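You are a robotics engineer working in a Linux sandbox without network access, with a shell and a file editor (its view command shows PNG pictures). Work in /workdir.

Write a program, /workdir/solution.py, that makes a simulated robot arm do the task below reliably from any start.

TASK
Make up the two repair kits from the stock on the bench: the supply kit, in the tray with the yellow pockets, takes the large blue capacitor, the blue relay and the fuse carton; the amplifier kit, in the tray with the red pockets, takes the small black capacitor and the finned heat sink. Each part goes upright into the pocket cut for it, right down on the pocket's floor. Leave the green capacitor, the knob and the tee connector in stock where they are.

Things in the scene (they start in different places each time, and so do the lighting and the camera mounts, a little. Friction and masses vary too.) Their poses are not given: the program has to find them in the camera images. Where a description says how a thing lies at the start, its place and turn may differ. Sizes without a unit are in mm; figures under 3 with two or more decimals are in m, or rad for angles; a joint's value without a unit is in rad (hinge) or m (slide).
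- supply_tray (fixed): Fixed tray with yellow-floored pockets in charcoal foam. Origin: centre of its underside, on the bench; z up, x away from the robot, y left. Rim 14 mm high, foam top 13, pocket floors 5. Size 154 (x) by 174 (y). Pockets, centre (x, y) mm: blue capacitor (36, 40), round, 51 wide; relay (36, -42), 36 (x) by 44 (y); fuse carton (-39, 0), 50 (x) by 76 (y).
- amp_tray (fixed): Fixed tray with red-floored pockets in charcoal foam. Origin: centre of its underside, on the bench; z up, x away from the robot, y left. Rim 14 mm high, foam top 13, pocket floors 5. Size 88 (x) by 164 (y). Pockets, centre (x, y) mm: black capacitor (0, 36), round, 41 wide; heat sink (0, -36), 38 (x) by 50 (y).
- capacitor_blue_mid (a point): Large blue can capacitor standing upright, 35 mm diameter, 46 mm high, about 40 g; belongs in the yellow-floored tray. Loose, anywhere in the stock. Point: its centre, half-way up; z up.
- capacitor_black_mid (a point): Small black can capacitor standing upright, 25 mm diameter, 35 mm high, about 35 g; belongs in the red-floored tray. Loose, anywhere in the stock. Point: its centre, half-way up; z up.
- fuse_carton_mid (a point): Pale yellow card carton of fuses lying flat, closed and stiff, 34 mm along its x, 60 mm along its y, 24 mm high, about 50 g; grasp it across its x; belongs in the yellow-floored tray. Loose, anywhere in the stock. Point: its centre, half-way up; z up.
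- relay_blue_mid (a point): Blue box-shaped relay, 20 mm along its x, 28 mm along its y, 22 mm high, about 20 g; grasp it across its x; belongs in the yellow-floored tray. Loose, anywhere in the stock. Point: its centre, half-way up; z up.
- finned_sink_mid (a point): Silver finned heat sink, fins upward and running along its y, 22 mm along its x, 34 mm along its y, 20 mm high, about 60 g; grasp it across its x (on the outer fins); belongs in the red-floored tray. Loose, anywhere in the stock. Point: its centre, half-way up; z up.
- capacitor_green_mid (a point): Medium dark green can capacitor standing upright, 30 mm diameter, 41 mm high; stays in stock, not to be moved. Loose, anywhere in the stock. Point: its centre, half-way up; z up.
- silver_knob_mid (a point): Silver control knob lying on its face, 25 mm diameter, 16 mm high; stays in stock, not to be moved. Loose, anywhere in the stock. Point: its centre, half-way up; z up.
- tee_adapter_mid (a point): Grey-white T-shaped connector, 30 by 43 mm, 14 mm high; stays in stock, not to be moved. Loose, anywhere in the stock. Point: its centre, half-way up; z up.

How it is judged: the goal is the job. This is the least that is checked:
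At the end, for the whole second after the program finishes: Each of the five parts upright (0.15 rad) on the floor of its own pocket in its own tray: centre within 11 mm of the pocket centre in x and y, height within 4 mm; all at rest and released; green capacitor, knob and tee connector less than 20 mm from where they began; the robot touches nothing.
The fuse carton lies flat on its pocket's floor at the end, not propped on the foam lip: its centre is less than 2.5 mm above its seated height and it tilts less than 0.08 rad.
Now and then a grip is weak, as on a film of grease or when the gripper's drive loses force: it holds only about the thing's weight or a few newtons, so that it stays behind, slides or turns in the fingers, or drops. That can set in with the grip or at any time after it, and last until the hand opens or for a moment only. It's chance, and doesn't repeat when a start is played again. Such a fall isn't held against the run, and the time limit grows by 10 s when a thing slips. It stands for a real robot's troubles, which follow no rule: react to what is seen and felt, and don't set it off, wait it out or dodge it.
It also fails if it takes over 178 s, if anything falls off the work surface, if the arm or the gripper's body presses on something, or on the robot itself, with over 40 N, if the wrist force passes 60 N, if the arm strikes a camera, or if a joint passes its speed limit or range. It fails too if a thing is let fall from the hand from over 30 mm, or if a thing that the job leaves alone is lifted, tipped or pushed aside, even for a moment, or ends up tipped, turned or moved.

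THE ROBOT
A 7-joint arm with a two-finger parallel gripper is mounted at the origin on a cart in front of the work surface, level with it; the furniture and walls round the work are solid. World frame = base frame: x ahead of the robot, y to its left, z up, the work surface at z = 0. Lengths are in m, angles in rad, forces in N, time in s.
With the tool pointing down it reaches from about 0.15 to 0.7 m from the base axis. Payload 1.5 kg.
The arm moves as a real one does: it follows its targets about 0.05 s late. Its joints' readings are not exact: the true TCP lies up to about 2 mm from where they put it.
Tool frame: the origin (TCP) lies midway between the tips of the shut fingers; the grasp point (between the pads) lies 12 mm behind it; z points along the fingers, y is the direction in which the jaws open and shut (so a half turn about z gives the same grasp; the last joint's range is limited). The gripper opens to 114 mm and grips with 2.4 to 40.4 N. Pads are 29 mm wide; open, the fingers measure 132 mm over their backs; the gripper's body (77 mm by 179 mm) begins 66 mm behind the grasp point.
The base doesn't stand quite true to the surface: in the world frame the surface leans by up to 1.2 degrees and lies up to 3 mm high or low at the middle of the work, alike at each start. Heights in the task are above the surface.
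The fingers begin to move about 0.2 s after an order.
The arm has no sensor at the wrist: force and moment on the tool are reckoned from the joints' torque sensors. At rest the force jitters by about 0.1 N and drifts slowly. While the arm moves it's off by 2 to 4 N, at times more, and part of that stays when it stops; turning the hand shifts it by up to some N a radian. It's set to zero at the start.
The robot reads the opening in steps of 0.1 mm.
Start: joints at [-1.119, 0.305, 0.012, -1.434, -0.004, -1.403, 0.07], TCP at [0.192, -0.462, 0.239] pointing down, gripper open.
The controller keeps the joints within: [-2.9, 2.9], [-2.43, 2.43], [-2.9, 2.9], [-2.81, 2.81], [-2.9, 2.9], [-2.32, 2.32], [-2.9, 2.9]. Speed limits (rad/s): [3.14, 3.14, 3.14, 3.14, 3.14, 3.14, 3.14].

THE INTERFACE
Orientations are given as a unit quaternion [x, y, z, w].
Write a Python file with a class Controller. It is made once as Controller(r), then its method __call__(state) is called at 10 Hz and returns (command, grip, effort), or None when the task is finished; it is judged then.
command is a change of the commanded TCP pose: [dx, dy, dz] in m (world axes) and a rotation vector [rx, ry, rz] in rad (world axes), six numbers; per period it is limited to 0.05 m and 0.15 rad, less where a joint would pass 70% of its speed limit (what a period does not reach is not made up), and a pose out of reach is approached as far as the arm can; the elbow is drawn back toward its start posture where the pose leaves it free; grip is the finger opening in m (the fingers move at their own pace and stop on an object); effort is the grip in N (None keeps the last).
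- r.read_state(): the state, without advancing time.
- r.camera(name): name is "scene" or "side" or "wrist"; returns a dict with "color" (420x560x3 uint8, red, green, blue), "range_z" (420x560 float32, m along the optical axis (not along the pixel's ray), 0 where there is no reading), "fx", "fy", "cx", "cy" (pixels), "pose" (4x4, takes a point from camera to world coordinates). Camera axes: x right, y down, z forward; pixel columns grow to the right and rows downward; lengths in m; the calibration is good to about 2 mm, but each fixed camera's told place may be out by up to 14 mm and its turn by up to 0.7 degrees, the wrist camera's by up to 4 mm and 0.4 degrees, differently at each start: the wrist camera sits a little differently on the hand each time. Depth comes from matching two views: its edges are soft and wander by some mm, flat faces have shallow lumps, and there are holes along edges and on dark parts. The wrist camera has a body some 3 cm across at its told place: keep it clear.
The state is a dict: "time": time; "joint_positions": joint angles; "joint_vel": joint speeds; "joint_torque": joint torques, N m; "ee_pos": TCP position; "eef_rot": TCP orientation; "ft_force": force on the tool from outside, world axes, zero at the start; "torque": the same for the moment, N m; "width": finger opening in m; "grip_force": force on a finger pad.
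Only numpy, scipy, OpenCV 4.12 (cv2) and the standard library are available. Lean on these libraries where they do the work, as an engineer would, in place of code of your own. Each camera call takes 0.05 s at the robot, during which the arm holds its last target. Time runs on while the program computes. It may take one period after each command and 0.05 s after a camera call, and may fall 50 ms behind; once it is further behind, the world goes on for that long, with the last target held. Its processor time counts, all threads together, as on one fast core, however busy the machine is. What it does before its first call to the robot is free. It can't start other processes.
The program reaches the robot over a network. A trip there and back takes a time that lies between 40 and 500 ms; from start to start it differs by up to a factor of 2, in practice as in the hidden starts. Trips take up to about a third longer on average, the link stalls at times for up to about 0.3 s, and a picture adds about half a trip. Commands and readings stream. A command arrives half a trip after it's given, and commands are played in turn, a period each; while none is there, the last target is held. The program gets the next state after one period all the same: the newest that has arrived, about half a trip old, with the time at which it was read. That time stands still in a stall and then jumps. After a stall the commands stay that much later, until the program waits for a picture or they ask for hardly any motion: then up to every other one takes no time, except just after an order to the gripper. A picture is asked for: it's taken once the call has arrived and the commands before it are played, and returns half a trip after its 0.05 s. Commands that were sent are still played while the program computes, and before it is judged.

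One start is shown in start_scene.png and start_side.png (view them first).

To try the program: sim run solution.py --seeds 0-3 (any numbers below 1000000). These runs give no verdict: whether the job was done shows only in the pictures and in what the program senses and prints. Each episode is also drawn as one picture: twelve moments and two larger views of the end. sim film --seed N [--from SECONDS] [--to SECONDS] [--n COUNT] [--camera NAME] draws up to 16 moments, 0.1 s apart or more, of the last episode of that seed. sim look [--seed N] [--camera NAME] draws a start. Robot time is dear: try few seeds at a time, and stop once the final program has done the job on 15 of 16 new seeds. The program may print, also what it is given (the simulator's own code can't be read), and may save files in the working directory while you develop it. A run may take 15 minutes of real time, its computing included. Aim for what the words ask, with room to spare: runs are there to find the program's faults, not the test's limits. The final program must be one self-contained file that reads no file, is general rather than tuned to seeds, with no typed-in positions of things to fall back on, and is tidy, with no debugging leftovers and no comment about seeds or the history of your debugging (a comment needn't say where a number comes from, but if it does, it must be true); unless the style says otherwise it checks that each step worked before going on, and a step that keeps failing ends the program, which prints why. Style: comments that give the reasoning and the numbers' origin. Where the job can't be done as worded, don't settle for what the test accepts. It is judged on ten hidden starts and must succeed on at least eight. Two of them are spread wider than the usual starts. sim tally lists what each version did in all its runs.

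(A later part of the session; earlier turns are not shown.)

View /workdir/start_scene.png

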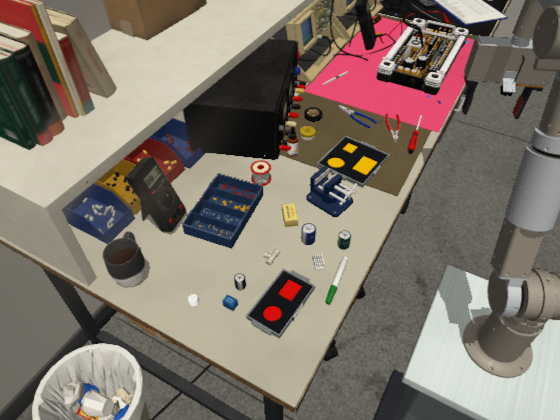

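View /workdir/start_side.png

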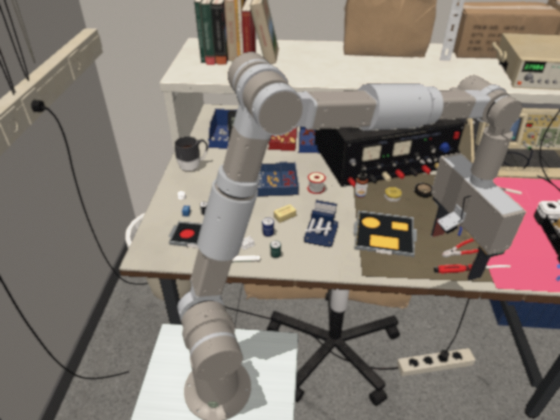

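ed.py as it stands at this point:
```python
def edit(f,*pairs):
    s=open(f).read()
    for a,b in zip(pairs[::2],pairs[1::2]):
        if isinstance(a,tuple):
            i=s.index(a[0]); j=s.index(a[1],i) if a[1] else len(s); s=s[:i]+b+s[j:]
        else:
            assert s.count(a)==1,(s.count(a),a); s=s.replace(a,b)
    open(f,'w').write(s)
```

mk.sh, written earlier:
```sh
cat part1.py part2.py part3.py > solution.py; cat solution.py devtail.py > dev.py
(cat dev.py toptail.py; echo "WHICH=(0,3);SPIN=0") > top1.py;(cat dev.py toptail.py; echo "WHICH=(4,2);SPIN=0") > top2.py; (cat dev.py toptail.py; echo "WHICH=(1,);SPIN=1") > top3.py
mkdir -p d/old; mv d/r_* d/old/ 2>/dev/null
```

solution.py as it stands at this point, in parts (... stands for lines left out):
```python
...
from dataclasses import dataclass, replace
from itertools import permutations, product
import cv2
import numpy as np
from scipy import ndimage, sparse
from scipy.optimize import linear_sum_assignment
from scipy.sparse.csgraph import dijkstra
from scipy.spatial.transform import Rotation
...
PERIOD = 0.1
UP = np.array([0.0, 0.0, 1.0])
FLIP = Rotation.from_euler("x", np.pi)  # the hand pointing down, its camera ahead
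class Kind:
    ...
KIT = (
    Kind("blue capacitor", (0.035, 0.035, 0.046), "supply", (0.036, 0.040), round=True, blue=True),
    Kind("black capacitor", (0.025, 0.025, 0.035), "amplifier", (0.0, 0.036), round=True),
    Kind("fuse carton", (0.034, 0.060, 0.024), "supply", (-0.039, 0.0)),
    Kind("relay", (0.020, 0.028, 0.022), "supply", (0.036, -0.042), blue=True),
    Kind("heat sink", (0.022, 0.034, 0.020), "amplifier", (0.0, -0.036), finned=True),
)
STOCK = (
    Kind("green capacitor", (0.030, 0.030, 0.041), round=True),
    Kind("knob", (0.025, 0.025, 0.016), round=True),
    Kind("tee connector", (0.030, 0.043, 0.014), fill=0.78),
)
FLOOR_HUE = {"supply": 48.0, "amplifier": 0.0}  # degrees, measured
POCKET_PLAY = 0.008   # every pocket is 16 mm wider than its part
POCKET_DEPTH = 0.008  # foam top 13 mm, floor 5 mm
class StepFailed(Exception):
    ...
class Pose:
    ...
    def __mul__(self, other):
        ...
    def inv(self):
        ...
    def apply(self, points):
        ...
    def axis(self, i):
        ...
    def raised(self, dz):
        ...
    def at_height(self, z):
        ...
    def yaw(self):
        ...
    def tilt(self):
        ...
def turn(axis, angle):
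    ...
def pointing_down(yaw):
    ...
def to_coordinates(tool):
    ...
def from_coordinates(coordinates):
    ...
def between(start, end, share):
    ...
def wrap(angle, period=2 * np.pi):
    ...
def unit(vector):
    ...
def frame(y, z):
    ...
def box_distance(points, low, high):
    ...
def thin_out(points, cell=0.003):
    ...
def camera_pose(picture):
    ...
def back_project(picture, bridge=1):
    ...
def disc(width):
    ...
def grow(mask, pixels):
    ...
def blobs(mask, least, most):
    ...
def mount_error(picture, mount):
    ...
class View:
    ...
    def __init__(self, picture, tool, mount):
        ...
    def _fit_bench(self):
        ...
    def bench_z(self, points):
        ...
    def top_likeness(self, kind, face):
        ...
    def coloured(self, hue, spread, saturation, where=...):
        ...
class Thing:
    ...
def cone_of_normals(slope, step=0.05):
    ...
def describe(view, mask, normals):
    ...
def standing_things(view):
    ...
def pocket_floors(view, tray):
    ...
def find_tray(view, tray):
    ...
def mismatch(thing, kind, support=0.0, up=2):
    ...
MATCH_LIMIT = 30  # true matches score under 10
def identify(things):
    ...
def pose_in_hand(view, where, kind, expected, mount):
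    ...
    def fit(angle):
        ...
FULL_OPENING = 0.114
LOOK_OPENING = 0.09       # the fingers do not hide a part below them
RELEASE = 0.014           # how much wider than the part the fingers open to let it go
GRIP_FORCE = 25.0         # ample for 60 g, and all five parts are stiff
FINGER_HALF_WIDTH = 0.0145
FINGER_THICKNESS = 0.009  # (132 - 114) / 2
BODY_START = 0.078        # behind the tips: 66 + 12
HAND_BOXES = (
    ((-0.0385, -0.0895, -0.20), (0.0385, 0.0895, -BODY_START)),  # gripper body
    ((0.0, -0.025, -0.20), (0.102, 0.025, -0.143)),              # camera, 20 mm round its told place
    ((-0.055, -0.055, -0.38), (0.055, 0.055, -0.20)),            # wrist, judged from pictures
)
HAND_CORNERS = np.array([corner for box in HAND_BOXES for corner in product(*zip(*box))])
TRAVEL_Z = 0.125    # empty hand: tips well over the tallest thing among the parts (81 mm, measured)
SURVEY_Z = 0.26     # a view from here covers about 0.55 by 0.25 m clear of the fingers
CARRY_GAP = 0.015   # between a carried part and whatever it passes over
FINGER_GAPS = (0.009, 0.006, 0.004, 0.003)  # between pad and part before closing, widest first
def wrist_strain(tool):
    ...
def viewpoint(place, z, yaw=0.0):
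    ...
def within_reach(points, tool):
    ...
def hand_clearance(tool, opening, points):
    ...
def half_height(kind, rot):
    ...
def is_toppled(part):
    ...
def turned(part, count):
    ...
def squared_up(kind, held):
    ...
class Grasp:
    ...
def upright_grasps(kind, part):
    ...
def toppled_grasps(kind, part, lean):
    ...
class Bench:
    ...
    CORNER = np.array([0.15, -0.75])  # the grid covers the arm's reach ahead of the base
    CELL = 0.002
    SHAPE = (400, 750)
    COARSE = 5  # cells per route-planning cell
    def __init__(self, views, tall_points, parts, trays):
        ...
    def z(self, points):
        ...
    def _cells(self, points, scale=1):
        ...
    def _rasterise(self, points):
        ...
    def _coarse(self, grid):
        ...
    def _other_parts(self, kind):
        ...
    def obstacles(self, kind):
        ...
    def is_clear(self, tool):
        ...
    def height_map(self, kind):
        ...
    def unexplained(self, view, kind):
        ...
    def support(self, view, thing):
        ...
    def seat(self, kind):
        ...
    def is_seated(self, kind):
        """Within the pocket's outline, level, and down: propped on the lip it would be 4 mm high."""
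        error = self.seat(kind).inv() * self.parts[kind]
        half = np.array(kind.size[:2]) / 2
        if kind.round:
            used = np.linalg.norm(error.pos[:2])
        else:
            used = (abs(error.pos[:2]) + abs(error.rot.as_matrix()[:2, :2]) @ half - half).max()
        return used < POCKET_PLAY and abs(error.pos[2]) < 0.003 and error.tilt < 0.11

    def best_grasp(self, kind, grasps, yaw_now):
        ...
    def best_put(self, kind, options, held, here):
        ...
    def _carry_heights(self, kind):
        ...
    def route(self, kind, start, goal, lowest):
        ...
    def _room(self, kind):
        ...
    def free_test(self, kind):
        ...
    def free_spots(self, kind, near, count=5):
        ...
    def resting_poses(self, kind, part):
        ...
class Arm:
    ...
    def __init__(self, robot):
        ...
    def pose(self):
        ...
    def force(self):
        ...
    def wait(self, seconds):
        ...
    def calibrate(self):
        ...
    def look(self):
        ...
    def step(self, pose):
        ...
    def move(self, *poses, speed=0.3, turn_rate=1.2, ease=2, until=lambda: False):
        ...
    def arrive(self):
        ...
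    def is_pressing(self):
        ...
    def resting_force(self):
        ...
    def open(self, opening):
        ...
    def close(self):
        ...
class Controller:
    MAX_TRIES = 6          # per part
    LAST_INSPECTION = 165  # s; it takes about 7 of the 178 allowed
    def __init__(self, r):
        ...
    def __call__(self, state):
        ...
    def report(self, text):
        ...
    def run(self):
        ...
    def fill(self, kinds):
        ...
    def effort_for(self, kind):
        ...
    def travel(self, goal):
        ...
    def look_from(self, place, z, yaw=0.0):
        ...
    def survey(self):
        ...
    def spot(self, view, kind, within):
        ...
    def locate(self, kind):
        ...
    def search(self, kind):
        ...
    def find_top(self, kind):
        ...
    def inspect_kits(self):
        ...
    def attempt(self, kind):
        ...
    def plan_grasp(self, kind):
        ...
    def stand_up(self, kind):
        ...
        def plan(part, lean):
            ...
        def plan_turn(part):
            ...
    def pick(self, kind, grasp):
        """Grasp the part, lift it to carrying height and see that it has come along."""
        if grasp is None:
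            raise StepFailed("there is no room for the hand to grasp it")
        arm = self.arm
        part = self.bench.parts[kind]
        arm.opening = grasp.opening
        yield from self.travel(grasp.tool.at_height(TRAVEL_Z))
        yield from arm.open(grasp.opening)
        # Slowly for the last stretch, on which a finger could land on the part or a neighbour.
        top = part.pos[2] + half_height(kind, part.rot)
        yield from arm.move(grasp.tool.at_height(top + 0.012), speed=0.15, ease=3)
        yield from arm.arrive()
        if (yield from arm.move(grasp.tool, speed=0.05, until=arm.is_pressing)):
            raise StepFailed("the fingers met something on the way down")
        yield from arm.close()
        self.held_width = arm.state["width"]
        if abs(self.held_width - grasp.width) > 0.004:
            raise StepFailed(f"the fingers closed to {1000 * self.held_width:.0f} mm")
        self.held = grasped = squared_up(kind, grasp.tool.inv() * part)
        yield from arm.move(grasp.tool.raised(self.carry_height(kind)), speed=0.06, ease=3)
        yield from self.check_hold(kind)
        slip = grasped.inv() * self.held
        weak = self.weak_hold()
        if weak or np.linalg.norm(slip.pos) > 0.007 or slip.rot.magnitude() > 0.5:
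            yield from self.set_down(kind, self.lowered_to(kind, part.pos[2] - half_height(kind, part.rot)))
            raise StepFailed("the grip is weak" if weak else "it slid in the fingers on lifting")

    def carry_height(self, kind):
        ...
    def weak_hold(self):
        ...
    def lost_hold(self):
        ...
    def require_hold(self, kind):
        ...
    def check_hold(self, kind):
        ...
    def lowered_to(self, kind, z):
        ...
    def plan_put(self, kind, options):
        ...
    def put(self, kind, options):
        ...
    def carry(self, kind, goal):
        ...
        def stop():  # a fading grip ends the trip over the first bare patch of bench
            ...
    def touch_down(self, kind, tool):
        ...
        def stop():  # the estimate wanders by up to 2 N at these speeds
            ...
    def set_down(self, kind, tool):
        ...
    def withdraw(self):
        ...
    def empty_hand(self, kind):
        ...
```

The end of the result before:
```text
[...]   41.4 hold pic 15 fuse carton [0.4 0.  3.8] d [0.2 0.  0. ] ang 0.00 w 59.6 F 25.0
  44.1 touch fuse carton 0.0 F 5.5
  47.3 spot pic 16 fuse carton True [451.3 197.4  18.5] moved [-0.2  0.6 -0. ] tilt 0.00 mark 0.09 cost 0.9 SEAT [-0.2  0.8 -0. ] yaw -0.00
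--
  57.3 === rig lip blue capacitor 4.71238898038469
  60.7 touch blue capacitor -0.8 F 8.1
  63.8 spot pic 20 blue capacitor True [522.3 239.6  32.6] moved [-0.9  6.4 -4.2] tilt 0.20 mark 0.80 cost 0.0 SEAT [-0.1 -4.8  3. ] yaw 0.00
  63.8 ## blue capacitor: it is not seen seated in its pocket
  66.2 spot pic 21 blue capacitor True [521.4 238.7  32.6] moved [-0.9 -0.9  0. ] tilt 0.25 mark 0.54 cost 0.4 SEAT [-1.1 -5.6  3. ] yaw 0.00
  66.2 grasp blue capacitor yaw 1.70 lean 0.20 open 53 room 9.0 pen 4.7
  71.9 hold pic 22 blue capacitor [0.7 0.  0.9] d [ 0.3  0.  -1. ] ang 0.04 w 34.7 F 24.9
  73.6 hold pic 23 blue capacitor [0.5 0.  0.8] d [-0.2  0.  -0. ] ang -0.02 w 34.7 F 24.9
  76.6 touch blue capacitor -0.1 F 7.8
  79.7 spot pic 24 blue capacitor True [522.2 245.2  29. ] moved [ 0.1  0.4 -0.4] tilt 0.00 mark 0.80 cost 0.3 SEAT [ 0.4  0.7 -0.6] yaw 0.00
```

```bash
cd /workdir; python3 - <<'E'
from ed import edit
edit('part2.py',"        return used < POCKET_PLAY and","        play = POCKET_PLAY - 0.002 * kind.finned  # fins hide a slight tilt, so it must be clear of the lip\n        return used < play and")
E
sh mk.sh; rm d/old/*.pkl; awk 'length>120{print FILENAME":"FNR}' solution.py; cat part1.py
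```

```bash
cd /workdir; sed -n '1,420p' part2.py
```

```bash
cd /workdir; sed -n '421,$p' part2.py
```

```text
"""Make up two repair kits: five parts from the bench into the pockets of two trays.

The wrist camera does the measuring: the fixed cameras may be 14 mm out, and a pocket leaves
only 8 mm round its part. A sweep over the bench finds the trays, the parts and the obstacles.
Each part is then looked at from close by, grasped, carried low, measured again in the hand,
set down by touch and checked in its pocket. If a step fails, the part is looked for afresh.

Lengths are in m, angles in rad, forces in N. Sizes are from the task sheet unless marked
as measured. Steps that take time are generators that yield one command per period.
"""
from dataclasses import dataclass, replace
from itertools import permutations, product

import cv2
import numpy as np
from scipy import ndimage, sparse
from scipy.optimize import linear_sum_assignment
from scipy.sparse.csgraph import dijkstra
from scipy.spatial.transform import Rotation

cv2.setNumThreads(1)  # processor time is counted over all threads

PERIOD = 0.1
UP = np.array([0.0, 0.0, 1.0])
FLIP = Rotation.from_euler("x", np.pi)  # the hand pointing down, its camera ahead


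# ------------------------------------------------------------------------------- the job

@dataclass(frozen=True)
class Kind:
    name: str
    size: tuple           # along its own x, y, z
    tray: str = None      # None: stays in stock
    pocket: tuple = None  # centre in the tray's frame
    round: bool = False
    blue: bool = False
    finned: bool = False  # fins blur in the depth picture: the top reads 2 to 7 mm low
    fill: float = None    # see Thing; None: that of a disc or a rectangle


KIT = (
    Kind("blue capacitor", (0.035, 0.035, 0.046), "supply", (0.036, 0.040), round=True, blue=True),
    Kind("black capacitor", (0.025, 0.025, 0.035), "amplifier", (0.0, 0.036), round=True),
    Kind("fuse carton", (0.034, 0.060, 0.024), "supply", (-0.039, 0.0)),
    Kind("relay", (0.020, 0.028, 0.022), "supply", (0.036, -0.042), blue=True),
    Kind("heat sink", (0.022, 0.034, 0.020), "amplifier", (0.0, -0.036), finned=True),
)
STOCK = (
    Kind("green capacitor", (0.030, 0.030, 0.041), round=True),
    Kind("knob", (0.025, 0.025, 0.016), round=True),
    Kind("tee connector", (0.030, 0.043, 0.014), fill=0.78),
)
FLOOR_HUE = {"supply": 48.0, "amplifier": 0.0}  # degrees, measured
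POCKET_PLAY = 0.008   # every pocket is 16 mm wider than its part
POCKET_DEPTH = 0.008  # foam top 13 mm, floor 5 mm


class StepFailed(Exception):
    """A step did not have the result it should; the message says what was found."""


@dataclass
class Pose:
    pos: np.ndarray
    rot: Rotation

    def __mul__(self, other):
        return Pose(self.apply(other.pos), self.rot * other.rot)

    def inv(self):
        return Pose(-self.rot.inv().apply(self.pos), self.rot.inv())

    def apply(self, points):
        return np.asarray(points) @ self.rot.as_matrix().T + self.pos

    def axis(self, i):
        return self.rot.as_matrix()[:, i]

    def raised(self, dz):
        return Pose(self.pos + dz * UP, self.rot)

    def at_height(self, z):
        return self.raised(z - self.pos[2])

    @property
    def yaw(self):
        """Heading, taken from the y axis, which stays level when the hand pitches."""
        y = self.axis(1)
        return np.arctan2(y[0], -y[1]) if self.axis(2)[2] < 0 else np.arctan2(-y[0], y[1])

    @property
    def tilt(self):
        return np.arccos(np.clip(self.axis(2)[2], -1, 1))


def turn(axis, angle):
    return Rotation.from_euler(axis, angle)


def pointing_down(yaw):
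    """Hand orientation with the camera's side (tool x) facing `yaw`."""
    return turn("z", yaw) * FLIP


def to_coordinates(tool):
    """Position, yaw, pitch and roll. Interpolating these never turns the last joint through its stop."""
    return np.append(tool.pos, (tool.rot * FLIP).as_euler("ZYX"))


def from_coordinates(coordinates):
    return Pose(coordinates[:3], Rotation.from_euler("ZYX", coordinates[3:]) * FLIP)


def between(start, end, share):
    return from_coordinates((1 - share) * to_coordinates(start) + share * to_coordinates(end))


def wrap(angle, period=2 * np.pi):
    return (angle + period / 2) % period - period / 2


def unit(vector):
    return vector / np.linalg.norm(vector)


def frame(y, z):
    """Rotation with the given z axis and, as nearly as possible, the given y axis."""
    x = unit(np.cross(y, z))
    return Rotation.from_matrix(np.column_stack([x, np.cross(z, x), z]))


def box_distance(points, low, high):
    """Signed distance from points to an axis-aligned box (negative inside)."""
    gap = np.maximum(np.asarray(low) - points, points - np.asarray(high))
    return np.linalg.norm(np.maximum(gap, 0), axis=-1) + np.minimum(gap.max(axis=-1), 0)


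def thin_out(points, cell=0.003):
    """Keep one point per cube of side `cell`."""
    key = np.floor(points / cell).astype(np.int64) @ np.array([1 << 40, 1 << 20, 1])
    return points[np.unique(key, return_index=True)[1]]


# ---------------------------------------------------------------------------- perception

def camera_pose(picture):
    return Pose(picture["pose"][:3, 3], Rotation.from_matrix(picture["pose"][:3, :3]))


def back_project(picture, bridge=1):
    """Points in the camera's frame, and a mask of those that can be trusted.

    Holes take the nearest reading so that they do not split things, and slots up to `bridge`
    pixels wide are covered over. Readings on a depth step hang in mid-air: a slope over 4
    (a face seen at more than 76 degrees) is not trusted.
    """
    hole = picture["range_z"] <= 0
    nearest = ndimage.distance_transform_edt(hole, return_distances=False, return_indices=True)
    depth = cv2.medianBlur(picture["range_z"][tuple(nearest)], 3)
    depth = cv2.morphologyEx(depth, cv2.MORPH_OPEN, disc(bridge))
    step = cv2.morphologyEx(depth, cv2.MORPH_GRADIENT, np.ones((3, 3), np.uint8))
    smooth = step / 2 < 4 * depth / picture["fx"]
    v, u = np.indices(depth.shape)
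    points = np.dstack([(u - picture["cx"]) / picture["fx"] * depth,
                        (v - picture["cy"]) / picture["fy"] * depth, depth])
    return points, smooth & ~hole


def disc(width):
    return cv2.getStructuringElement(cv2.MORPH_ELLIPSE, (width | 1, width | 1))


def grow(mask, pixels):
    return cv2.dilate(mask.astype(np.uint8), disc(2 * pixels)) > 0


def blobs(mask, least, most):
    """Masks of the connected patches with a pixel count in the given range."""
    opened = cv2.morphologyEx(mask.astype(np.uint8), cv2.MORPH_OPEN, np.ones((3, 3), np.uint8))
    count, labels, stats, _ = cv2.connectedComponentsWithStats(opened)
    return [labels == i for i in range(1, count) if least <= stats[i, cv2.CC_STAT_AREA] <= most]


def mount_error(picture, mount):
    """How far the wrist camera misplaces things near the open fingers, in the tool frame.

    The pads' faces lie evenly about y = 0. Measured over several starts, the fingers' edges on
    the camera's side lie at x = 13.4 mm and the pads' upper shoulders at z = -49.3 mm.
    """
    x, y, z = mount.apply(back_project(picture)[0][picture["range_z"] > 0]).T
    middle = (z > -0.040) & (z < -0.015)
    pads = middle & (abs(x) < 0.008) & (abs(abs(y) - 0.057) < 0.008)
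    left, right = np.median(y[pads & (y > 0)]), np.median(y[pads & (y < 0)])
    behind_pad = abs(y - (left + right) / 2) - (left - right) / 2
    edge = middle & (x > 0.005) & (abs(behind_pad - 0.004) < 0.002)
    shoulder = (abs(z + 0.050) < 0.008) & (abs(x) < 0.008) & (abs(behind_pad - 0.0015) < 0.0005)
    error = np.array([np.median(x[edge]) - 0.0134, (left + right) / 2,
                      np.median(z[shoulder]) + 0.0493])
    if not np.linalg.norm(error) < 0.010:  # the sheet allows 4 mm + 0.4 degrees + 2 mm
        raise StepFailed("the wrist camera does not see the fingers where they should be")
    return error


class View:
    """A wrist picture as world points, with heights above the bench and colour classes."""

    def __init__(self, picture, tool, mount):
        self.camera = tool * mount
        self.eye = self.camera.pos
        self.focal, self.centre = (np.array([picture[f"{k}x"], picture[f"{k}y"]]) for k in "fc")
        # Bridging 5 mm turns the heat sink's fins into one top face.
        points, trusted = back_project(picture, int(0.005 * picture["fx"] / self.eye[2]))
        self.in_tool = mount.apply(points)
        self.points = tool.apply(self.in_tool)
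        self.trusted = trusted
        # Whatever is level with the fingers is the hand itself, or in it.
        self.hidden = grow(self.in_tool[..., 2] < 0.010, 5)
        self.hidden[[0, -1], :] = self.hidden[:, [0, -1]] = True
        self.valid = trusted & ~self.hidden
        self.bench = self._fit_bench()
        self.height = self.points[..., 2] - self.bench_z(self.points)
        hsv = cv2.cvtColor(picture["color"].astype(np.float32) / 255, cv2.COLOR_RGB2HSV)
        self.hue, self.saturation, brightness = cv2.split(hsv)
        self.chroma = brightness * self.saturation
        self.whiteness = brightness - self.chroma

    def _fit_bench(self):
        points = self.points[self.valid & (abs(self.points[..., 2]) < 0.012)][::23]
        if len(points) < 100:
            return np.zeros(3)
        terms = np.column_stack([points[:, :2], np.ones(len(points))])
        plane = np.array([0.0, 0.0, np.median(points[:, 2])])
        for band in (0.005, 0.003, 0.002, 0.0015):
            near = abs(terms @ plane - points[:, 2]) < band
            plane = np.linalg.lstsq(terms[near], points[near, 2], rcond=None)[0]
        return plane

    def bench_z(self, points):
        return points[..., :2] @ self.bench[:2] + self.bench[2]

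    def top_likeness(self, kind, face):
        """How much the middle of a face looks like the top of this kind of part.

        A can's lid is bright metal. The other tops carry print or fins, so their fine contrast
        is taken; its 80th percentile ignores the single edge of a shadow.
        """
        a, b = np.meshgrid(*[np.arange(-0.27 * side, 0.27 * side, 0.0007) for side in kind.size[:2]])
        points = (self.camera.inv() * face).apply(np.dstack([a, b, 0 * a]))
        pixels = (points[..., :2] / points[..., 2:] * self.focal + self.centre).astype(np.float32)
        patch = cv2.remap(self.whiteness, pixels, None, cv2.INTER_LINEAR)
        if kind.round:
            return np.median(patch)
        return np.percentile(abs(patch - cv2.GaussianBlur(patch, (0, 0), 1.5)), 80) / (patch.mean() + 0.1)

    def coloured(self, hue, spread, saturation, where=...):
        """Pixels of this hue. Saturation holds up in the hand's shadow, chroma under glare."""
        vivid = (self.saturation[where] > saturation) | (self.chroma[where] > saturation / 2)
        return vivid & (abs(wrap(self.hue[where] - hue, 360)) < spread)


@dataclass
class Thing:
    """A raised patch of a view, described by its uppermost face."""
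    face: Pose          # centre of the face; z is its normal, y its longer side
    size: np.ndarray    # the face's shorter and longer side
    fill: float         # outline's area over that rectangle's; measured: discs 0.92, boxes 1.05
    height: float       # of the face's centre above the bench
    blue: float         # share of the patch's pixels that are blue
    points: np.ndarray


def cone_of_normals(slope, step=0.05):
    a, b = np.meshgrid(*[np.arange(-slope, slope + step / 2, step)] * 2)
    normals = np.column_stack([a.ravel(), b.ravel(), np.ones(a.size)])
    return normals / np.linalg.norm(normals, axis=1, keepdims=True)


def describe(view, mask, normals):
    """Fit the top face: of the planes resting on the patch, the one most points lie on."""
    points = view.points[mask]
    if len(points) < 60 or np.ptp(points[:, :2], axis=0).max() > 0.085:  # carton: 69 mm across
        return None
    along = points[::1 + len(points) // 600] @ normals.T
    level = np.percentile(along, 90, axis=0)
    best = np.argmax(np.exp(-((along - level) / 0.0015) ** 2).sum(axis=0))
    axes = frame(np.array([0.0, 1.0, 0.0]), normals[best])
    local = axes.inv().apply(points)
    # Edges are rounded off by the depth camera, so the outline is taken 5 mm down.
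    top = local[local[:, 2] > level[best] - 0.005]
    angles = np.radians(np.arange(0, 180, 1.5))
    low, high = np.percentile(top[:, :2] @ [np.cos(angles), np.sin(angles)], [1, 99], axis=0)
    span = high - low
    quarter = len(angles) // 2
    area = ndimage.gaussian_filter1d(span[:quarter] * span[quarter:], 2, mode="wrap")
    short, long = sorted(np.argmin(area) + np.array([0, quarter]), key=lambda i: span[i])
    sides = {i: np.array([np.cos(angles[i]), np.sin(angles[i]), 0.0]) for i in (short, long)}
    centre = axes.apply(sum(sides[i] * (low[i] + high[i]) / 2 for i in sides) + level[best] * UP)
    size = span[[short, long]]
    outline = cv2.convexHull(top[:, :2].astype(np.float32))
    return Thing(face=Pose(centre, frame(axes.apply(sides[long]), normals[best])), size=size,
                 fill=cv2.contourArea(outline) / size.prod(), height=centre[2] - view.bench_z(centre),
                 blue=view.coloured(218, 30, 0.3, mask).mean(), points=thin_out(points))


def standing_things(view):
    """Everything of a part's size that stands in full view.

    The scene is cut at 8 mm, under the lowest part, and at 18 mm, which frees a part that
    adjoins a tray (14 mm).
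    """
    border = grow(view.hidden, 2)
    masks = [mask for cut in (0.008, 0.018)
             for mask in blobs((view.height > cut) & ~view.hidden, 150, 12000)
             if not (mask & border).any()]
    return [thing for mask in masks if (thing := describe(view, mask, UP[None]))]


def pocket_floors(view, tray):
    """Centre and area of each patch of the tray's floor colour that is in full view.

    The near wall hides a strip of the floor. What is left is centred on the pocket when it is
    projected to half the pocket's depth.
    """
    border = grow(view.hidden | (view.height > 0.020), 2)
    floors = []
    for mask in blobs(view.coloured(FLOOR_HUE[tray], 16, 0.55) & ~view.hidden, 400, 20000):
        if (mask & border).any() or not -0.002 < np.median(view.height[mask]) < 0.010:
            continue
        z = np.median(view.points[mask][:, 2])
        rays = view.points[mask] - view.eye
        flat = (view.eye + rays * (z + POCKET_DEPTH / 2 - view.eye[2]) / rays[:, 2:])[:, :2]
        moments = cv2.moments(cv2.convexHull((flat * 1000).astype(np.float32)))
        centre = np.array([moments["m10"], moments["m01"]]) / moments["m00"] / 1000
        floors.append((np.append(centre, z), moments["m00"] / 1e6))
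    return floors


def find_tray(view, tray):
    """Pose of the tray at the level of its pockets' floors, or None if it is not in view."""
    kinds = [kind for kind in KIT if kind.tray == tray]
    layout = np.array([complex(*kind.pocket) for kind in kinds])
    areas = np.array([np.prod(np.add(kind.size[:2], 2 * POCKET_PLAY)) * (np.pi / 4 if kind.round else 1)
                      for kind in kinds])
    fits = []
    for floors in permutations(pocket_floors(view, tray), len(kinds)):
        centres = np.array([centre for centre, _ in floors])
        share = np.array([area for _, area in floors]) / areas
        seen = centres[:, 0] + 1j * centres[:, 1]
        yaw = np.angle(np.vdot(layout - layout.mean(), seen - seen.mean()))
        origins = seen - layout * np.exp(1j * yaw)
        origin = origins.mean()
        if abs(origins - origin).max() < 0.003 and share.min() > 0.7 and share.max() < 1.15:
            pose = Pose(np.array([origin.real, origin.imag, centres[:, 2].mean()]), turn("z", yaw))
            fits.append((np.ptp(share), pose))
    return min(fits, key=lambda fit: fit[0])[1] if fits else None
```

```text

def mismatch(thing, kind, support=0.0, up=2):
    """Squared deviations, in units of their measured scatter, of a thing from a kind of part.

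    The part is taken to rest at height `support` (None: unknown) with its axis `up` vertical.
    Soft edges make a disc read 3.5 mm small and a rectangle 1 mm.
    """
    face = np.sort(np.delete(kind.size, up)) - 0.001
    fill = kind.fill or 1.05
    if kind.round and up == 2:
        face, fill = face - 0.0025, 0.92
    elif kind.round:  # a lying can shows the chord 5 mm under its crest
        face[0] = 2 * np.sqrt(0.005 * (kind.size[0] - 0.005))
    scatter = 0.005 if kind.fill else 0.002  # more than one rectangle fits round a tee
    cost = (((thing.size - face) / scatter) ** 2).sum() + ((thing.fill - fill) / 0.07) ** 2
    if support is not None:
        low, scatter = (0.0045, 0.002) if kind.finned and up != 0 else (0.0, 0.0012)
        cost += ((thing.height - support + low - kind.size[up]) / scatter) ** 2
    # From above, a standing can may show nothing but its bare metal lid.
    wrong_colour = thing.blue < 0.2 and not kind.round if kind.blue else thing.blue > 0.4
    return cost + 20 * wrong_colour


MATCH_LIMIT = 30  # true matches score under 10


def identify(things):
    """Pair each kind with the thing that suits it best, judged over all views of that thing."""
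    groups = []
    for thing in things:
        for group in groups:
            if np.linalg.norm(group[0].face.pos[:2] - thing.face.pos[:2]) < 0.015:
                group.append(thing)
                break
        else:
            groups.append([thing])
    if not groups:
        return {}
    kinds = KIT + STOCK
    cost = np.array([[np.percentile([mismatch(thing, kind) for thing in group], 30, method="nearest")
                      for group in groups] for kind in kinds])
    pairs = zip(*linear_sum_assignment(np.minimum(cost, MATCH_LIMIT)))
    return {kinds[i]: min(groups[j], key=lambda thing: mismatch(thing, kinds[i]))
            for i, j in pairs if cost[i, j] < MATCH_LIMIT}


def pose_in_hand(view, where, kind, expected, mount):
    """Measure the held part's pose in the tool frame; None if it is not seen there.

    Flat pads leave it free only to slide in the x-z plane and to turn about y. In that plane
    every part is a rectangle, of which the camera sees two sides.
    """
    jaw = np.argmax(abs(expected.rot.as_matrix()[1]))
    free = [i for i in range(3) if i != jaw]
    size = np.array(kind.size)[free]
    x, y, z = np.moveaxis(view.in_tool, -1, 0)
    strip = 0.004 if kind.round else kind.size[jaw] / 2 - 0.003
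    points = view.in_tool[where & view.trusted & (abs(y) < strip) & (abs(x) < 0.05) & (abs(z + 0.01) < 0.045)]
    if len(points) < 100:
        return None
    points = points[::1 + len(points) // 800]

    def fit(angle):
        rot = turn("y", angle) * expected.rot
        axes = rot.as_matrix()[:, free]
        axes = axes * np.sign((mount.pos - expected.pos) @ axes)  # facing the camera
        along = points @ axes
        faces = np.percentile(along, 97, axis=0)
        inside = faces - along
        misfit = np.minimum(abs(inside).min(axis=1), 0.004) + np.maximum(inside - size, 0).sum(axis=1)
        return misfit.mean(), Pose(axes @ (faces - size / 2), rot)

    angle = min(np.linspace(-0.9, 0.9, 91), key=lambda angle: fit(angle)[0])
    if not kind.finned:
        return fit(angle)[1]
    # From this close the fins still read 1.5 mm low, and their slope up to 0.15 rad off.
    held = fit(angle if abs(angle) > 0.2 else 0.0)[1]
    return Pose(held.apply(0.0015 * UP), held.rot)


# ------------------------------------------------------------------------------ planning

FULL_OPENING = 0.114
LOOK_OPENING = 0.09       # the fingers do not hide a part below them
RELEASE = 0.014           # how much wider than the part the fingers open to let it go
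GRIP_FORCE = 25.0         # ample for 60 g, and all five parts are stiff
FINGER_HALF_WIDTH = 0.0145
FINGER_THICKNESS = 0.009  # (132 - 114) / 2
BODY_START = 0.078        # behind the tips: 66 + 12
HAND_BOXES = (
    ((-0.0385, -0.0895, -0.20), (0.0385, 0.0895, -BODY_START)),  # gripper body
    ((0.0, -0.025, -0.20), (0.102, 0.025, -0.143)),              # camera, 20 mm round its told place
    ((-0.055, -0.055, -0.38), (0.055, 0.055, -0.20)),            # wrist, judged from pictures
)
HAND_CORNERS = np.array([corner for box in HAND_BOXES for corner in product(*zip(*box))])
TRAVEL_Z = 0.125    # empty hand: tips well over the tallest thing among the parts (81 mm, measured)
SURVEY_Z = 0.26     # a view from here covers about 0.55 by 0.25 m clear of the fingers
CARRY_GAP = 0.015   # between a carried part and whatever it passes over
FINGER_GAPS = (0.009, 0.006, 0.004, 0.003)  # between pad and part before closing, widest first


def wrist_strain(tool):
    """Largest share of its usable range that the reach or a wrist joint needs for this pose.

    The elbow is taken to point up. Link lengths were fitted to the robot's joint and TCP
    readings. Joint 6 is kept bent, away from the wrist's singular posture. The links' sideways
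    offsets are left out; they add about 0.06 rad to joint 7, which stops at 2.9.
    """
    shoulder_z, upper, fore, hand = 0.202, 0.438, 0.372, 0.319
    wrist = tool.pos - hand * tool.axis(2) - shoulder_z * UP
    reach = np.linalg.norm(wrist)
    if reach > 0.99 * (upper + fore):
        return np.inf
    slope = np.arccos(wrist[2] / reach) + np.arccos((reach**2 + fore**2 - upper**2) / (2 * reach * fore))
    heading = np.arctan2(wrist[1], wrist[0])
    forearm = turn("z", heading) * turn("y", slope)
    q5, bend, q7 = (forearm.inv() * tool.rot * turn("z", np.pi)).as_euler("ZYZ")
    return max(abs(q5) / 1.6, abs(bend - 1.3) / 0.92, abs(q7 + 0.06) / 2.75, abs(tool.yaw - heading) / 2.85)


def viewpoint(place, z, yaw=0.0):
    """The hand pointing down over a place, or as near to it as is comfortably within reach."""
    radius = np.hypot(*place[:2])
    xy = np.array(place[:2]) * np.clip(radius, 0.28, 0.74 - 0.5 * (z - TRAVEL_Z)) / radius
    return Pose(np.append(xy, z), pointing_down(yaw))


def within_reach(points, tool):
    """The points that the hand could come near in this pose."""
    lean = tool.axis(2)[:2] / tool.axis(2)[2]
    offset = points[:, :2] - tool.pos[:2] - np.outer(points[:, 2] - tool.pos[2], lean)
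    return points[np.einsum("ij,ij->i", offset, offset) < 0.125**2 * (1 + lean @ lean)]


def hand_clearance(tool, opening, points):
    """Least distance of the fingers from the points, and of the rest from the points or the bench."""
    local = tool.inv().apply(points)
    reach = opening / 2 + FINGER_THICKNESS
    fingers = box_distance(local, (-FINGER_HALF_WIDTH, -reach, -BODY_START), (FINGER_HALF_WIDTH, reach, 0))
    rest = min(box_distance(local, *box).min(initial=1.0) for box in HAND_BOXES)
    return fingers.min(initial=1.0), min(rest, tool.apply(HAND_CORNERS)[:, 2].min() - 0.005)


def half_height(kind, rot):
    """From the part's centre down to its lowest point."""
    down = abs(rot.as_matrix()[2])
    if kind.round:
        down = np.array([np.hypot(*down[:2]), 0.0, down[2]])
    return down @ kind.size / 2


def is_toppled(part):
    return part.tilt > np.pi / 4


def turned(part, count):
    """The pose and its copies turned about the vertical in equal steps."""
    return [Pose(part.pos, turn("z", 2 * np.pi * i / count) * part.rot) for i in range(count)]


def squared_up(kind, held):
    """Pose in the hand once the pads have centred the part and turned it flat against them."""
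    axes = held.rot.as_matrix()
    jaw = np.array([0.0, 1.0, 0.0])
    top = unit(axes[:, 2] * [1, 0, 1])
    across_x = kind.round or abs(axes[1, 0]) > abs(axes[1, 1])
    return Pose(held.pos * [1, 0, 1], frame(np.cross(top, jaw) if across_x else jaw, top))


@dataclass
class Grasp:
    tool: Pose
    width: float           # of the part between the pads
    penalty: float         # room worth giving up to have the ideal grasp instead of this one
    opening: float = None
    room: float = None     # least distance from the open hand to anything


def upright_grasps(kind, part):
    """Grasps from above, across the part's x.

    With the tips 11 mm over its underside they stay 3 mm over the foam in the pocket. A higher
    or shifted grasp may clear a neighbour, and a leaning one keeps the camera off a tall one.
    The pads cover at least 6 mm of the part, and no more than 25 mm, so that it can be carried
    low and yet fall free, rather than be dragged along, if it slides out.

    A part propped on an edge jams askew unless the jaws close along the axis it is tilted
    about; only then may a box be taken across its y.
    """
    tips = [tip for tip in (0.011, 0.0135, 0.016, 0.022, 0.030) if 0.0059 < kind.size[2] - tip < 0.025]
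    shifts = (0.0,) if kind.round else (0.0, -0.005, 0.005, -0.010, 0.010)
    propped = part.tilt > 0.15
    grasps = []
    for lean, pose in product((0.0, -0.2, 0.2, -0.4, 0.4), turned(part, 24 if kind.round else 4 if propped else 2)):
        rot = pointing_down(pose.yaw + np.pi / 2) * turn("y", lean)
        _, jaw, along = (part.rot.inv() * rot).as_matrix().T  # in the part's frame
        askew = abs(np.arcsin(jaw[2])) * propped
        lean_at_put = np.arccos(min(-along[2], 1.0)) if propped else abs(lean)
        corner = FINGER_HALF_WIDTH * np.sin(max(abs(lean), lean_at_put))
        sideways = pointing_down(pose.yaw + np.pi / 2).apply([1, 0, 0])
        penalty = 0.04 * askew + 0.02 * max(abs(lean), lean_at_put)
        grasps += [Grasp(Pose(part.pos + shift * sideways, rot).raised(tip + corner - kind.size[2] / 2),
                         kind.size[np.argmax(abs(jaw[:2]))], penalty + 0.3 * abs(shift) + 0.5 * (tip - tips[0]))
                   for shift, tip in product(shifts, tips)]
    return grasps


def toppled_grasps(kind, part, lean):
    """Grasps of a part lying on its side, the hand leaning toward the part's top.

    A quarter turn about the jaws' axis then stands the part up and leaves the hand leaning the
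    other way. The fingers' corners must clear the bench by 4 mm both before and after.
    """
    top = unit(part.axis(2) * [1, 1, 0])
    jaw = np.cross(UP, top)
    across = np.argmax(abs(part.rot.inv().apply(jaw)[:2]))
    sin, cos = np.sin(lean), np.cos(lean)
    along = -(cos * UP + sin * top)
    depth = (kind.size[1 - across] / 2 - 0.004 - FINGER_HALF_WIDTH * sin) / cos  # of the tips past the centre
    if lean:
        depth = min(depth, (kind.size[2] / 2 - 0.004 - FINGER_HALF_WIDTH * cos) / sin)
    least = 0.002 if kind.round and not lean else -0.009  # the pads must reach a can's widest line
    return [Grasp(Pose(part.pos + (depth - back) * along, frame(side * jaw, along)), kind.size[across], 0.5 * back)
            for side in (1, -1) for back in (0.0, 0.003, 0.006, 0.009) if depth - back > least]


class Bench:
    """What is known of the bench: fixed obstacles as points, and the poses of parts and trays."""

    CORNER = np.array([0.15, -0.75])  # the grid covers the arm's reach ahead of the base
    CELL = 0.002
    SHAPE = (400, 750)
    COARSE = 5  # cells per route-planning cell

    def __init__(self, views, tall_points, parts, trays):
        self.parts, self.trays = parts, trays
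        self.plane = np.median([view.bench for view in views], axis=0)
        raised = thin_out(np.vstack([view.points[view.valid & (view.height > 0.004)] for view in views]),
                          self.CELL)
        for kind in KIT:  # these will move; 6 mm covers the disagreement between views
            half = np.array(kind.size[:2]) / 2
            raised = raised[box_distance(parts[kind].inv().apply(raised)[:, :2], -half, half) > 0.006]
        self.fixed = thin_out(np.vstack([raised, tall_points]), 0.004)
        self.tall = thin_out(self.fixed[self.fixed[:, 2] > TRAVEL_Z - 0.025], 0.008)
        self.fixed_map = self._rasterise(np.vstack([raised, tall_points]))
        seen = np.zeros(self.SHAPE, np.uint8)
        for view in views:
            seen[self._cells(view.points[view.valid & (view.height > -0.005)][::2])] = 1
        surface = ndimage.binary_fill_holes(cv2.morphologyEx(seen, cv2.MORPH_CLOSE, disc(15)))
        self.to_edge = self._coarse(ndimage.distance_transform_edt(surface) * self.CELL)
        self.centres = self.CORNER + (np.dstack(np.indices(self.to_edge.shape)) + 0.5) * self.CELL * self.COARSE

    def z(self, points):
        return points[..., :2] @ self.plane[:2] + self.plane[2]

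    def _cells(self, points, scale=1):
        index = np.clip(((points[..., :2] - self.CORNER) / self.CELL).astype(int), 0, np.array(self.SHAPE) - 1)
        return index[..., 0] // scale, index[..., 1] // scale

    def _rasterise(self, points):
        heights = np.zeros(self.SHAPE, np.float32)
        np.maximum.at(heights, self._cells(points), (points[:, 2] - self.z(points)).astype(np.float32))
        return heights

    def _coarse(self, grid):
        rows, columns = np.array(self.SHAPE) // self.COARSE
        return grid.reshape(rows, self.COARSE, columns, self.COARSE).max(axis=(1, 3))

    def _other_parts(self, kind):
        """Points 3 mm or so apart on the surfaces of all parts but this one."""
        clouds = []
        for other, pose in self.parts.items():
            if other is not kind and other.fill is None:  # the tee is no box; its own points serve
                grid = np.stack(np.meshgrid(*[np.linspace(-1, 1, int(side / 0.003) + 1) for side in other.size]), -1)
                shell = grid[abs(grid).max(axis=-1) == 1]
                if other.round:
                    shell[:, :2] /= np.maximum(np.linalg.norm(shell[:, :2], axis=1, keepdims=True), 1)
                clouds.append(pose.apply(shell * other.size / 2))
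        return np.vstack(clouds)

    def obstacles(self, kind):
        return np.vstack([self.fixed, self._other_parts(kind)])

    def is_clear(self, tool):
        """Whether the open hand, at travel height or above, keeps 15 mm from the tall things."""
        return min(hand_clearance(tool, FULL_OPENING, within_reach(self.tall, tool))) > 0.015

    def height_map(self, kind):
        return np.maximum(self.fixed_map, self._rasterise(self._other_parts(kind)))

    def unexplained(self, view, kind):
        """Pixels that stand over everything known but this part, allowing 4 mm of misalignment."""
        known = cv2.dilate(self.height_map(kind), disc(5))[self._cells(view.points)]
        return view.height > np.maximum(known + 0.003, 0.008)

    def support(self, view, thing):
        """Height, in this view, of what the thing stands on: pocket floor, foam, clutter or bench."""
        place = thing.face.pos
        if any(np.linalg.norm(self.seat(kind).pos[:2] - place[:2]) < 0.012 for kind in KIT):
            tray = min(self.trays.values(), key=lambda pose: np.linalg.norm(pose.pos - place))
            return tray.pos[2] - view.bench_z(place)
        known = np.median(self.fixed_map[self._cells(thing.points)])
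        return known + self.z(place) - view.bench_z(place) if known > 0 else 0.0

    def seat(self, kind):
        """The part's pose when it stands in the middle of its pocket."""
        return self.trays[kind.tray] * Pose(np.array([*kind.pocket, kind.size[2] / 2]), Rotation.identity())

    def is_seated(self, kind):
        """Within the pocket's outline, level, and down: propped on the lip it would be 4 mm high."""
        error = self.seat(kind).inv() * self.parts[kind]
        half = np.array(kind.size[:2]) / 2
        if kind.round:
            used = np.linalg.norm(error.pos[:2])
        else:
            used = (abs(error.pos[:2]) + abs(error.rot.as_matrix()[:2, :2]) @ half - half).max()
        play = POCKET_PLAY - 0.002 * kind.finned  # fins hide a slight tilt, so it must be clear of the lip
        return used < play and abs(error.pos[2]) < 0.003 and error.tilt < 0.11

    def best_grasp(self, kind, grasps, yaw_now):
        """The grasp with most room, opened as wide as is useful; None if none has 1 mm to spare."""
        best, best_merit = None, -np.inf
        surroundings = self.obstacles(kind)
        for grasp in sorted(grasps, key=lambda grasp: grasp.penalty):
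            if FINGER_GAPS[0] - grasp.penalty <= best_merit:
                break
            above = grasp.tool.at_height(TRAVEL_Z)
            strain = max(wrist_strain(grasp.tool), wrist_strain(above))
            penalty = grasp.penalty + 0.001 * strain + 0.0003 * abs(grasp.tool.yaw - yaw_now)
            if strain > 1 or FINGER_GAPS[0] - penalty <= best_merit or not self.is_clear(above):
                continue
            points = within_reach(surroundings, grasp.tool)
            for gap in FINGER_GAPS:
                if gap - penalty <= best_merit:
                    break
                opening = grasp.width + 2 * gap
                fingers, rest = hand_clearance(grasp.tool, opening, points)
                room = min(gap, fingers, rest - 0.002)  # tall things are dark and mapped less well
                if room > 0.001 and room - penalty > best_merit:
                    best, best_merit = replace(grasp, opening=opening, room=room), room - penalty
        return best

    def best_put(self, kind, options, held, here):
        """Of the given poses for a held part, the one that leaves the hand most room, or None."""
        best, best_merit = None, -np.inf
        surroundings = self.obstacles(kind)
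        opening = kind.size[np.argmax(abs(held.rot.as_matrix()[1]))] + RELEASE
        # The tips work 3 mm over the foam, which the map knows to 2 mm: 1 mm counts as clear.
        ample = np.array([0.001, 0.015])
        for goal in options:
            tool = goal * held.inv()
            above = tool.at_height(TRAVEL_Z)
            strain = max(wrist_strain(tool), wrist_strain(above))
            penalty = 0.002 * strain + 0.0005 * abs(tool.yaw - here.yaw) + 0.005 * np.linalg.norm(tool.pos - here.pos)
            if strain > 1 or ample.sum() - penalty <= best_merit or not self.is_clear(above):
                continue
            fingers, rest = hand_clearance(tool, opening, within_reach(surroundings, tool))
            merit = np.minimum((fingers, rest), ample).sum() - penalty
            if fingers > -0.002 and rest > 0.003 and merit > best_merit:
                best, best_merit = goal, merit
        return best

    def _carry_heights(self, kind):
        """For each coarse cell, how high the carried part's underside must be."""
        heights = self._coarse(self.height_map(kind))
        # Part and fingers lie within 35 mm of the tool's axis, body and camera within 105 mm.
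        under_part = cv2.dilate(heights, disc(9))
        under_body = cv2.dilate(heights, disc(23)) - BODY_START
        return np.maximum(under_part, under_body) + CARRY_GAP

    def route(self, kind, start, goal, lowest):
        """Way for the underside of a carried part, as points (x, y, z), at least `lowest` high.

        A part can slip at any time. So the way stays low, going round tall things rather than
        over them, and keeps off the other parts and the bench's edge.
        """
        needed = np.maximum(self._carry_heights(kind), lowest)
        cost = 1 + 150 * (needed - needed.min()) + 150 * np.maximum(0.09 - self.to_edge, 0)
        for other, pose in self.parts.items():
            if other is not kind:
                distance = np.linalg.norm(self.centres - pose.pos[:2], axis=-1)
                cost += (100 if other.tray else 400) * np.maximum(0.07 - distance, 0)
        node = np.arange(cost.size).reshape(cost.shape)
        links = [(node[1:], node[:-1], 1), (node[:, 1:], node[:, :-1], 1),
                 (node[1:, 1:], node[:-1, :-1], 2**0.5), (node[1:, :-1], node[:-1, 1:], 2**0.5)]
        graph = sum(sparse.csr_matrix(((cost.flat[a] + cost.flat[b]).ravel() * length, (a.ravel(), b.ravel())),
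                                      shape=(cost.size,) * 2) for a, b, length in links)
        first, last = (node[self._cells(point, self.COARSE)] for point in (start, goal))
        toward_goal = dijkstra(graph, directed=False, indices=last, return_predecessors=True)[1]
        chain = [first]
        while chain[-1] != last:
            chain.append(toward_goal[chain[-1]])
        way = np.vstack([[start[:2]] * 7, self.centres.reshape(-1, 2)[chain[1:-1]], [goal[:2]] * 7])
        way = ndimage.gaussian_filter1d(way, 1.5, axis=0, mode="nearest")
        # Climb ahead of an obstacle and sink after it, at a slope of 1 in 2.
        along = np.append(0, np.cumsum(np.linalg.norm(np.diff(way, axis=0), axis=1)))
        heights = (needed[self._cells(way, self.COARSE)] - abs(along[:, None] - along) / 2).max(axis=1)
        return np.column_stack([way, heights + self.z(way)])

    def _room(self, kind):
        """For each coarse cell, the radius of bare bench round it."""
        bare = (self._coarse(self.height_map(kind)) < 0.006) & (self.to_edge > 0.03)
        return ndimage.distance_transform_edt(bare) * self.CELL * self.COARSE

    def free_test(self, kind):
        """A quick test of whether the part could be put down, and grasped again, under a point."""
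        free = self._room(kind) > 0.045
        return lambda point: free[self._cells(point, self.COARSE)]

    def free_spots(self, kind, near, count=5):
        """A few patches of bare bench to put a part on, the roomy and near ones first."""
        room = self._room(kind)
        merit = np.minimum(room, 0.07) - 0.1 * np.linalg.norm(self.centres - near[:2], axis=-1)
        merit[(room < 0.04) | (np.linalg.norm(self.centres, axis=-1) > 0.68)] = -np.inf
        spots = []
        while len(spots) < count and merit.max() > -np.inf:
            spot = self.centres.reshape(-1, 2)[np.argmax(merit)]
            spots.append(np.append(spot, self.z(spot)))
            merit[np.linalg.norm(self.centres - spot, axis=-1) < 0.08] = -np.inf
        return spots
```

```text

    def resting_poses(self, kind, part):
        """Poses on free patches nearby, with the part flat on the face that is now lowest."""
        axes = part.rot.as_matrix()
        if kind.round and is_toppled(part):
            rot = Rotation.align_vectors([unit(axes[:, 2] * [1, 1, 0])], [axes[:, 2]])[0] * part.rot
        else:
            up = axes[:, np.argmax(abs(axes[2]))]
            rot = Rotation.align_vectors([UP], [up * np.sign(up[2])])[0] * part.rot
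        return [pose for spot in self.free_spots(kind, part.pos)
                for pose in turned(Pose(spot, rot).raised(half_height(kind, rot)), 12)]


# -------------------------------------------------------------------------------- motion

class Arm:
    """Keeps track of the commanded pose and turns moves into commands."""

    def __init__(self, robot):
        self.robot = robot
        self.state = None
        self.target = None
        self.opening = FULL_OPENING
        self.told_mount = self.mount = None
        self.free_force = np.zeros(3)

    @property
    def pose(self):
        return Pose(np.array(self.state["ee_pos"]), Rotation.from_quat(self.state["eef_rot"]))

    @property
    def force(self):
        return np.array(self.state["ft_force"])

    def wait(self, seconds):
        """Hold still, by the robot's clock, so that a stalled link cannot cut the wait short."""
        end = self.state["time"] + seconds - PERIOD / 2
        while self.state["time"] < end:
            yield np.zeros(6)

    def calibrate(self):
        """Take over the pose once the arm has come to rest, and find the camera's true mount."""
        # The controller's target starts some mm from the readings; they meet with the first move.
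        yield np.append(0.003 * UP, np.zeros(3))
        yield from self.wait(1.1)
        self.target = self.pose
        picture = self.robot.camera("wrist")
        self.told_mount = self.pose.inv() * camera_pose(picture)
        self.mount = Pose(self.told_mount.pos - mount_error(picture, self.told_mount), self.told_mount.rot)

    def look(self):
        """A picture is taken after the commands before it; two idle ones let the swaying fade."""
        yield np.zeros(6)
        yield np.zeros(6)
        picture = self.robot.camera("wrist")
        self.state = self.robot.read_state()
        self.free_force = self.force
        return View(picture, camera_pose(picture) * self.told_mount.inv(), self.mount)

    def step(self, pose):
        command = np.append(pose.pos - self.target.pos, (pose.rot * self.target.rot.inv()).as_rotvec())
        self.target = pose
        return command

    def move(self, *poses, speed=0.3, turn_rate=1.2, ease=2, until=lambda: False):
        """Pass through the poses; True if `until` stopped the move.

        Averaging over `ease` periods either side makes starts, corners and stops gentle.
        The default speeds use about half the joints' speed limit.
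        """
        nodes = np.array([to_coordinates(pose) for pose in (self.target, *poses)])
        legs = np.diff(nodes, axis=0)
        times = np.append(0, np.cumsum(np.maximum(np.linalg.norm(legs[:, :3], axis=1) / speed,
                                                  np.linalg.norm(legs[:, 3:], axis=1) / turn_rate) + 1e-6))
        ticks = np.arange(1 - 2 * ease, np.ceil(times[-1] / PERIOD) + 2 * ease + 1) * PERIOD
        window = np.bartlett(2 * ease + 3)[1:-1] / (ease + 1)
        track = [np.convolve(np.interp(ticks, times, column), window, "valid") for column in nodes.T]
        for node in np.transpose(track):
            if until():
                return True
            yield self.step(from_coordinates(node))
        return False

    def arrive(self):
        """Wait until the readings are within 1 mm of the target.

        The controller drops what a period cannot reach. If the arm stays off, the command is
        therefore rebased on the readings and the rest of the way is asked for again.
        """
        goal = self.target
        for _ in range(3):
            for command in self.wait(1.5):
                error = self.pose.inv() * goal
                if np.linalg.norm(error.pos) < 0.001 and error.rot.magnitude() < 0.015:
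                    return
                if self.is_pressing():
                    yield self.step(goal.at_height(min(self.pose.pos[2], goal.pos[2] + 0.02)))
                    raise StepFailed("the hand met something on the way down")
                yield command
            self.target = self.pose
            yield from self.move(goal, speed=0.05)
        raise StepFailed("the arm does not get to its target")

    def is_pressing(self):
        """8 N more from below than at the last picture: twice the estimate's error in motion."""
        return (self.force - self.free_force)[2] > 8

    def resting_force(self):
        """The force estimate drifts with every move, so contact is judged against a fresh mean."""
        readings = [self.force]
        for command in self.wait(0.2):
            yield command
            readings.append(self.force)
        return np.mean(readings, axis=0)

    def open(self, opening):
        self.opening = opening
        for command in self.wait(2.5):
            if abs(self.state["width"] - opening) < 0.002:
                return
            yield command
        raise StepFailed("the fingers do not reach their opening")

    def close(self):
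        """Shut the fingers and wait until they have stopped."""
        start, self.opening = self.state["width"], 0.0
        width, since = start, self.state["time"]
        for command in self.wait(3.0):
            if abs(self.state["width"] - width) > 0.0003:
                width, since = self.state["width"], self.state["time"]
            elif width < start - 0.002 and self.state["time"] - since > 0.15:
                return
            yield command
```

```bash
cd /workdir; python3 - <<'E'
from ed import edit
edit('part3.py',
('        # Slowly for the last stretch','            raise StepFailed("the fingers met'),
'''        # The hand sways by up to 5 mm on a brisk descent, so the last stretch is slow. Where room
        # is short, that stretch is slower still and starts above the tallest part (46 mm).
        top, speed = part.pos[2] + half_height(kind, part.rot), 0.05
        if grasp.room < 0.007:
            top, speed = max(top, 0.046), 0.03
        yield from arm.move(grasp.tool.at_height(top + 0.012), speed=0.15, ease=3)
        yield from arm.arrive()
        if (yield from arm.move(grasp.tool, speed=speed, until=arm.is_pressing)):
''')
edit('part1.py','''Sizes are from the task sheet unless marked
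as measured. Steps that take time are generators that yield one command per period.''','''The sizes of parts, trays and gripper are from
the task sheet. Steps that take time are generators that yield one command per period.''',
"heights above the bench and colour classes.","their heights above the bench and their colours.")
edit('part2.py',
'''        rot = pointing_down(pose.yaw + np.pi / 2) * turn("y", lean)
''','''        level = pointing_down(pose.yaw + np.pi / 2)
        rot = level * turn("y", lean)
''','''        sideways = pointing_down(pose.yaw + np.pi / 2).apply([1, 0, 0])
''','',"shift * sideways,","level.apply([shift, 0, 0]),",
'''        cost = 1 + 150''','''        # Chosen weights: 10 mm more height, or nearer the edge, makes a stretch count 1.5 times more.
        # Things that stay in stock repel most, since disturbing them cannot be undone.
        cost = 1 + 150''')
E
sh mk.sh; sim run solution.py --seeds 1000-1007 | grep -v ": seated"
```

```text
seed 1000: ran (129.22 s, 2.1 s of it while the program computed)
  peaks (forces smoothed over 0.04 s; joint_speed as a share of its limit): {'wrist_N': 15.09, 'joint_speed': 0.47}
  printed:
      81.0 s  relay: it slipped out of the fingers
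     127.7 s  both kits are complete
seed 1001: ran (132.6 s, 1.99 s of it while the program computed)
  peaks (forces smoothed over 0.04 s; joint_speed as a share of its limit): {'wrist_N': 16.03, 'joint_speed': 0.44}
  printed:
     108.1 s  black capacitor: the grip is weak
     131.1 s  both kits are complete
seed 1002: ran (117.07 s, 2.05 s of it while the program computed)
  peaks (forces smoothed over 0.04 s; joint_speed as a share of its limit): {'wrist_N': 15.11, 'joint_speed': 0.41}
  printed:
     115.7 s  both kits are complete
seed 1003: ran (117.76 s, 2.12 s of it while the program computed)
  peaks (forces smoothed over 0.04 s; joint_speed as a share of its limit): {'wrist_N': 18.52, 'joint_speed': 0.45}
  printed:
     116.2 s  both kits are complete
seed 1004: ran (116.82 s, 1.88 s of it while the program computed)
  peaks (forces smoothed over 0.04 s; joint_speed as a share of its limit): {'wrist_N': 13.54, 'joint_speed': 0.4}
  printed:
     115.3 s  both kits are complete
seed 1005: ran (116.92 s, 2.23 s of it while the program computed)
  peaks (forces smoothed over 0.04 s; joint_speed as a share of its limit): {'wrist_N': 12.45, 'joint_speed': 0.43}
  printed:
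      90.9 s  fuse carton: it slipped out of the fingers
     115.5 s  both kits are complete
seed 1006: ran (122.82 s, 2.02 s of it while the program computed)
  peaks (forces smoothed over 0.04 s; joint_speed as a share of its limit): {'wrist_N': 20.27, 'joint_speed': 0.42}
  printed:
      75.6 s  blue capacitor: it slipped out of the fingers
     121.3 s  both kits are complete
seed 1007: ran (109.84 s, 1.71 s of it while the program computed)
  peaks (forces smoothed over 0.04 s; joint_speed as a share of its limit): {'wrist_N': 14.12, 'joint_speed': 0.38}
  printed:
     108.4 s  both kits are complete
seed 1000 drawn, picture: /workdir/pics/film_78_1000.png
seed 1001 drawn, picture: /workdir/pics/film_78_1001.png
seed 1002 drawn, picture: /workdir/pics/film_78_1002.png
seed 1003 drawn, picture: /workdir/pics/film_78_1003.png
seed 1004 drawn, picture: /workdir/pics/film_78_1004.png
seed 1005 drawn, picture: /workdir/pics/film_78_1005.png
seed 1006 drawn, picture: /workdir/pics/film_78_1006.png
seed 1007 drawn, picture: /workdir/pics/film_78_1007.png
8 run
```

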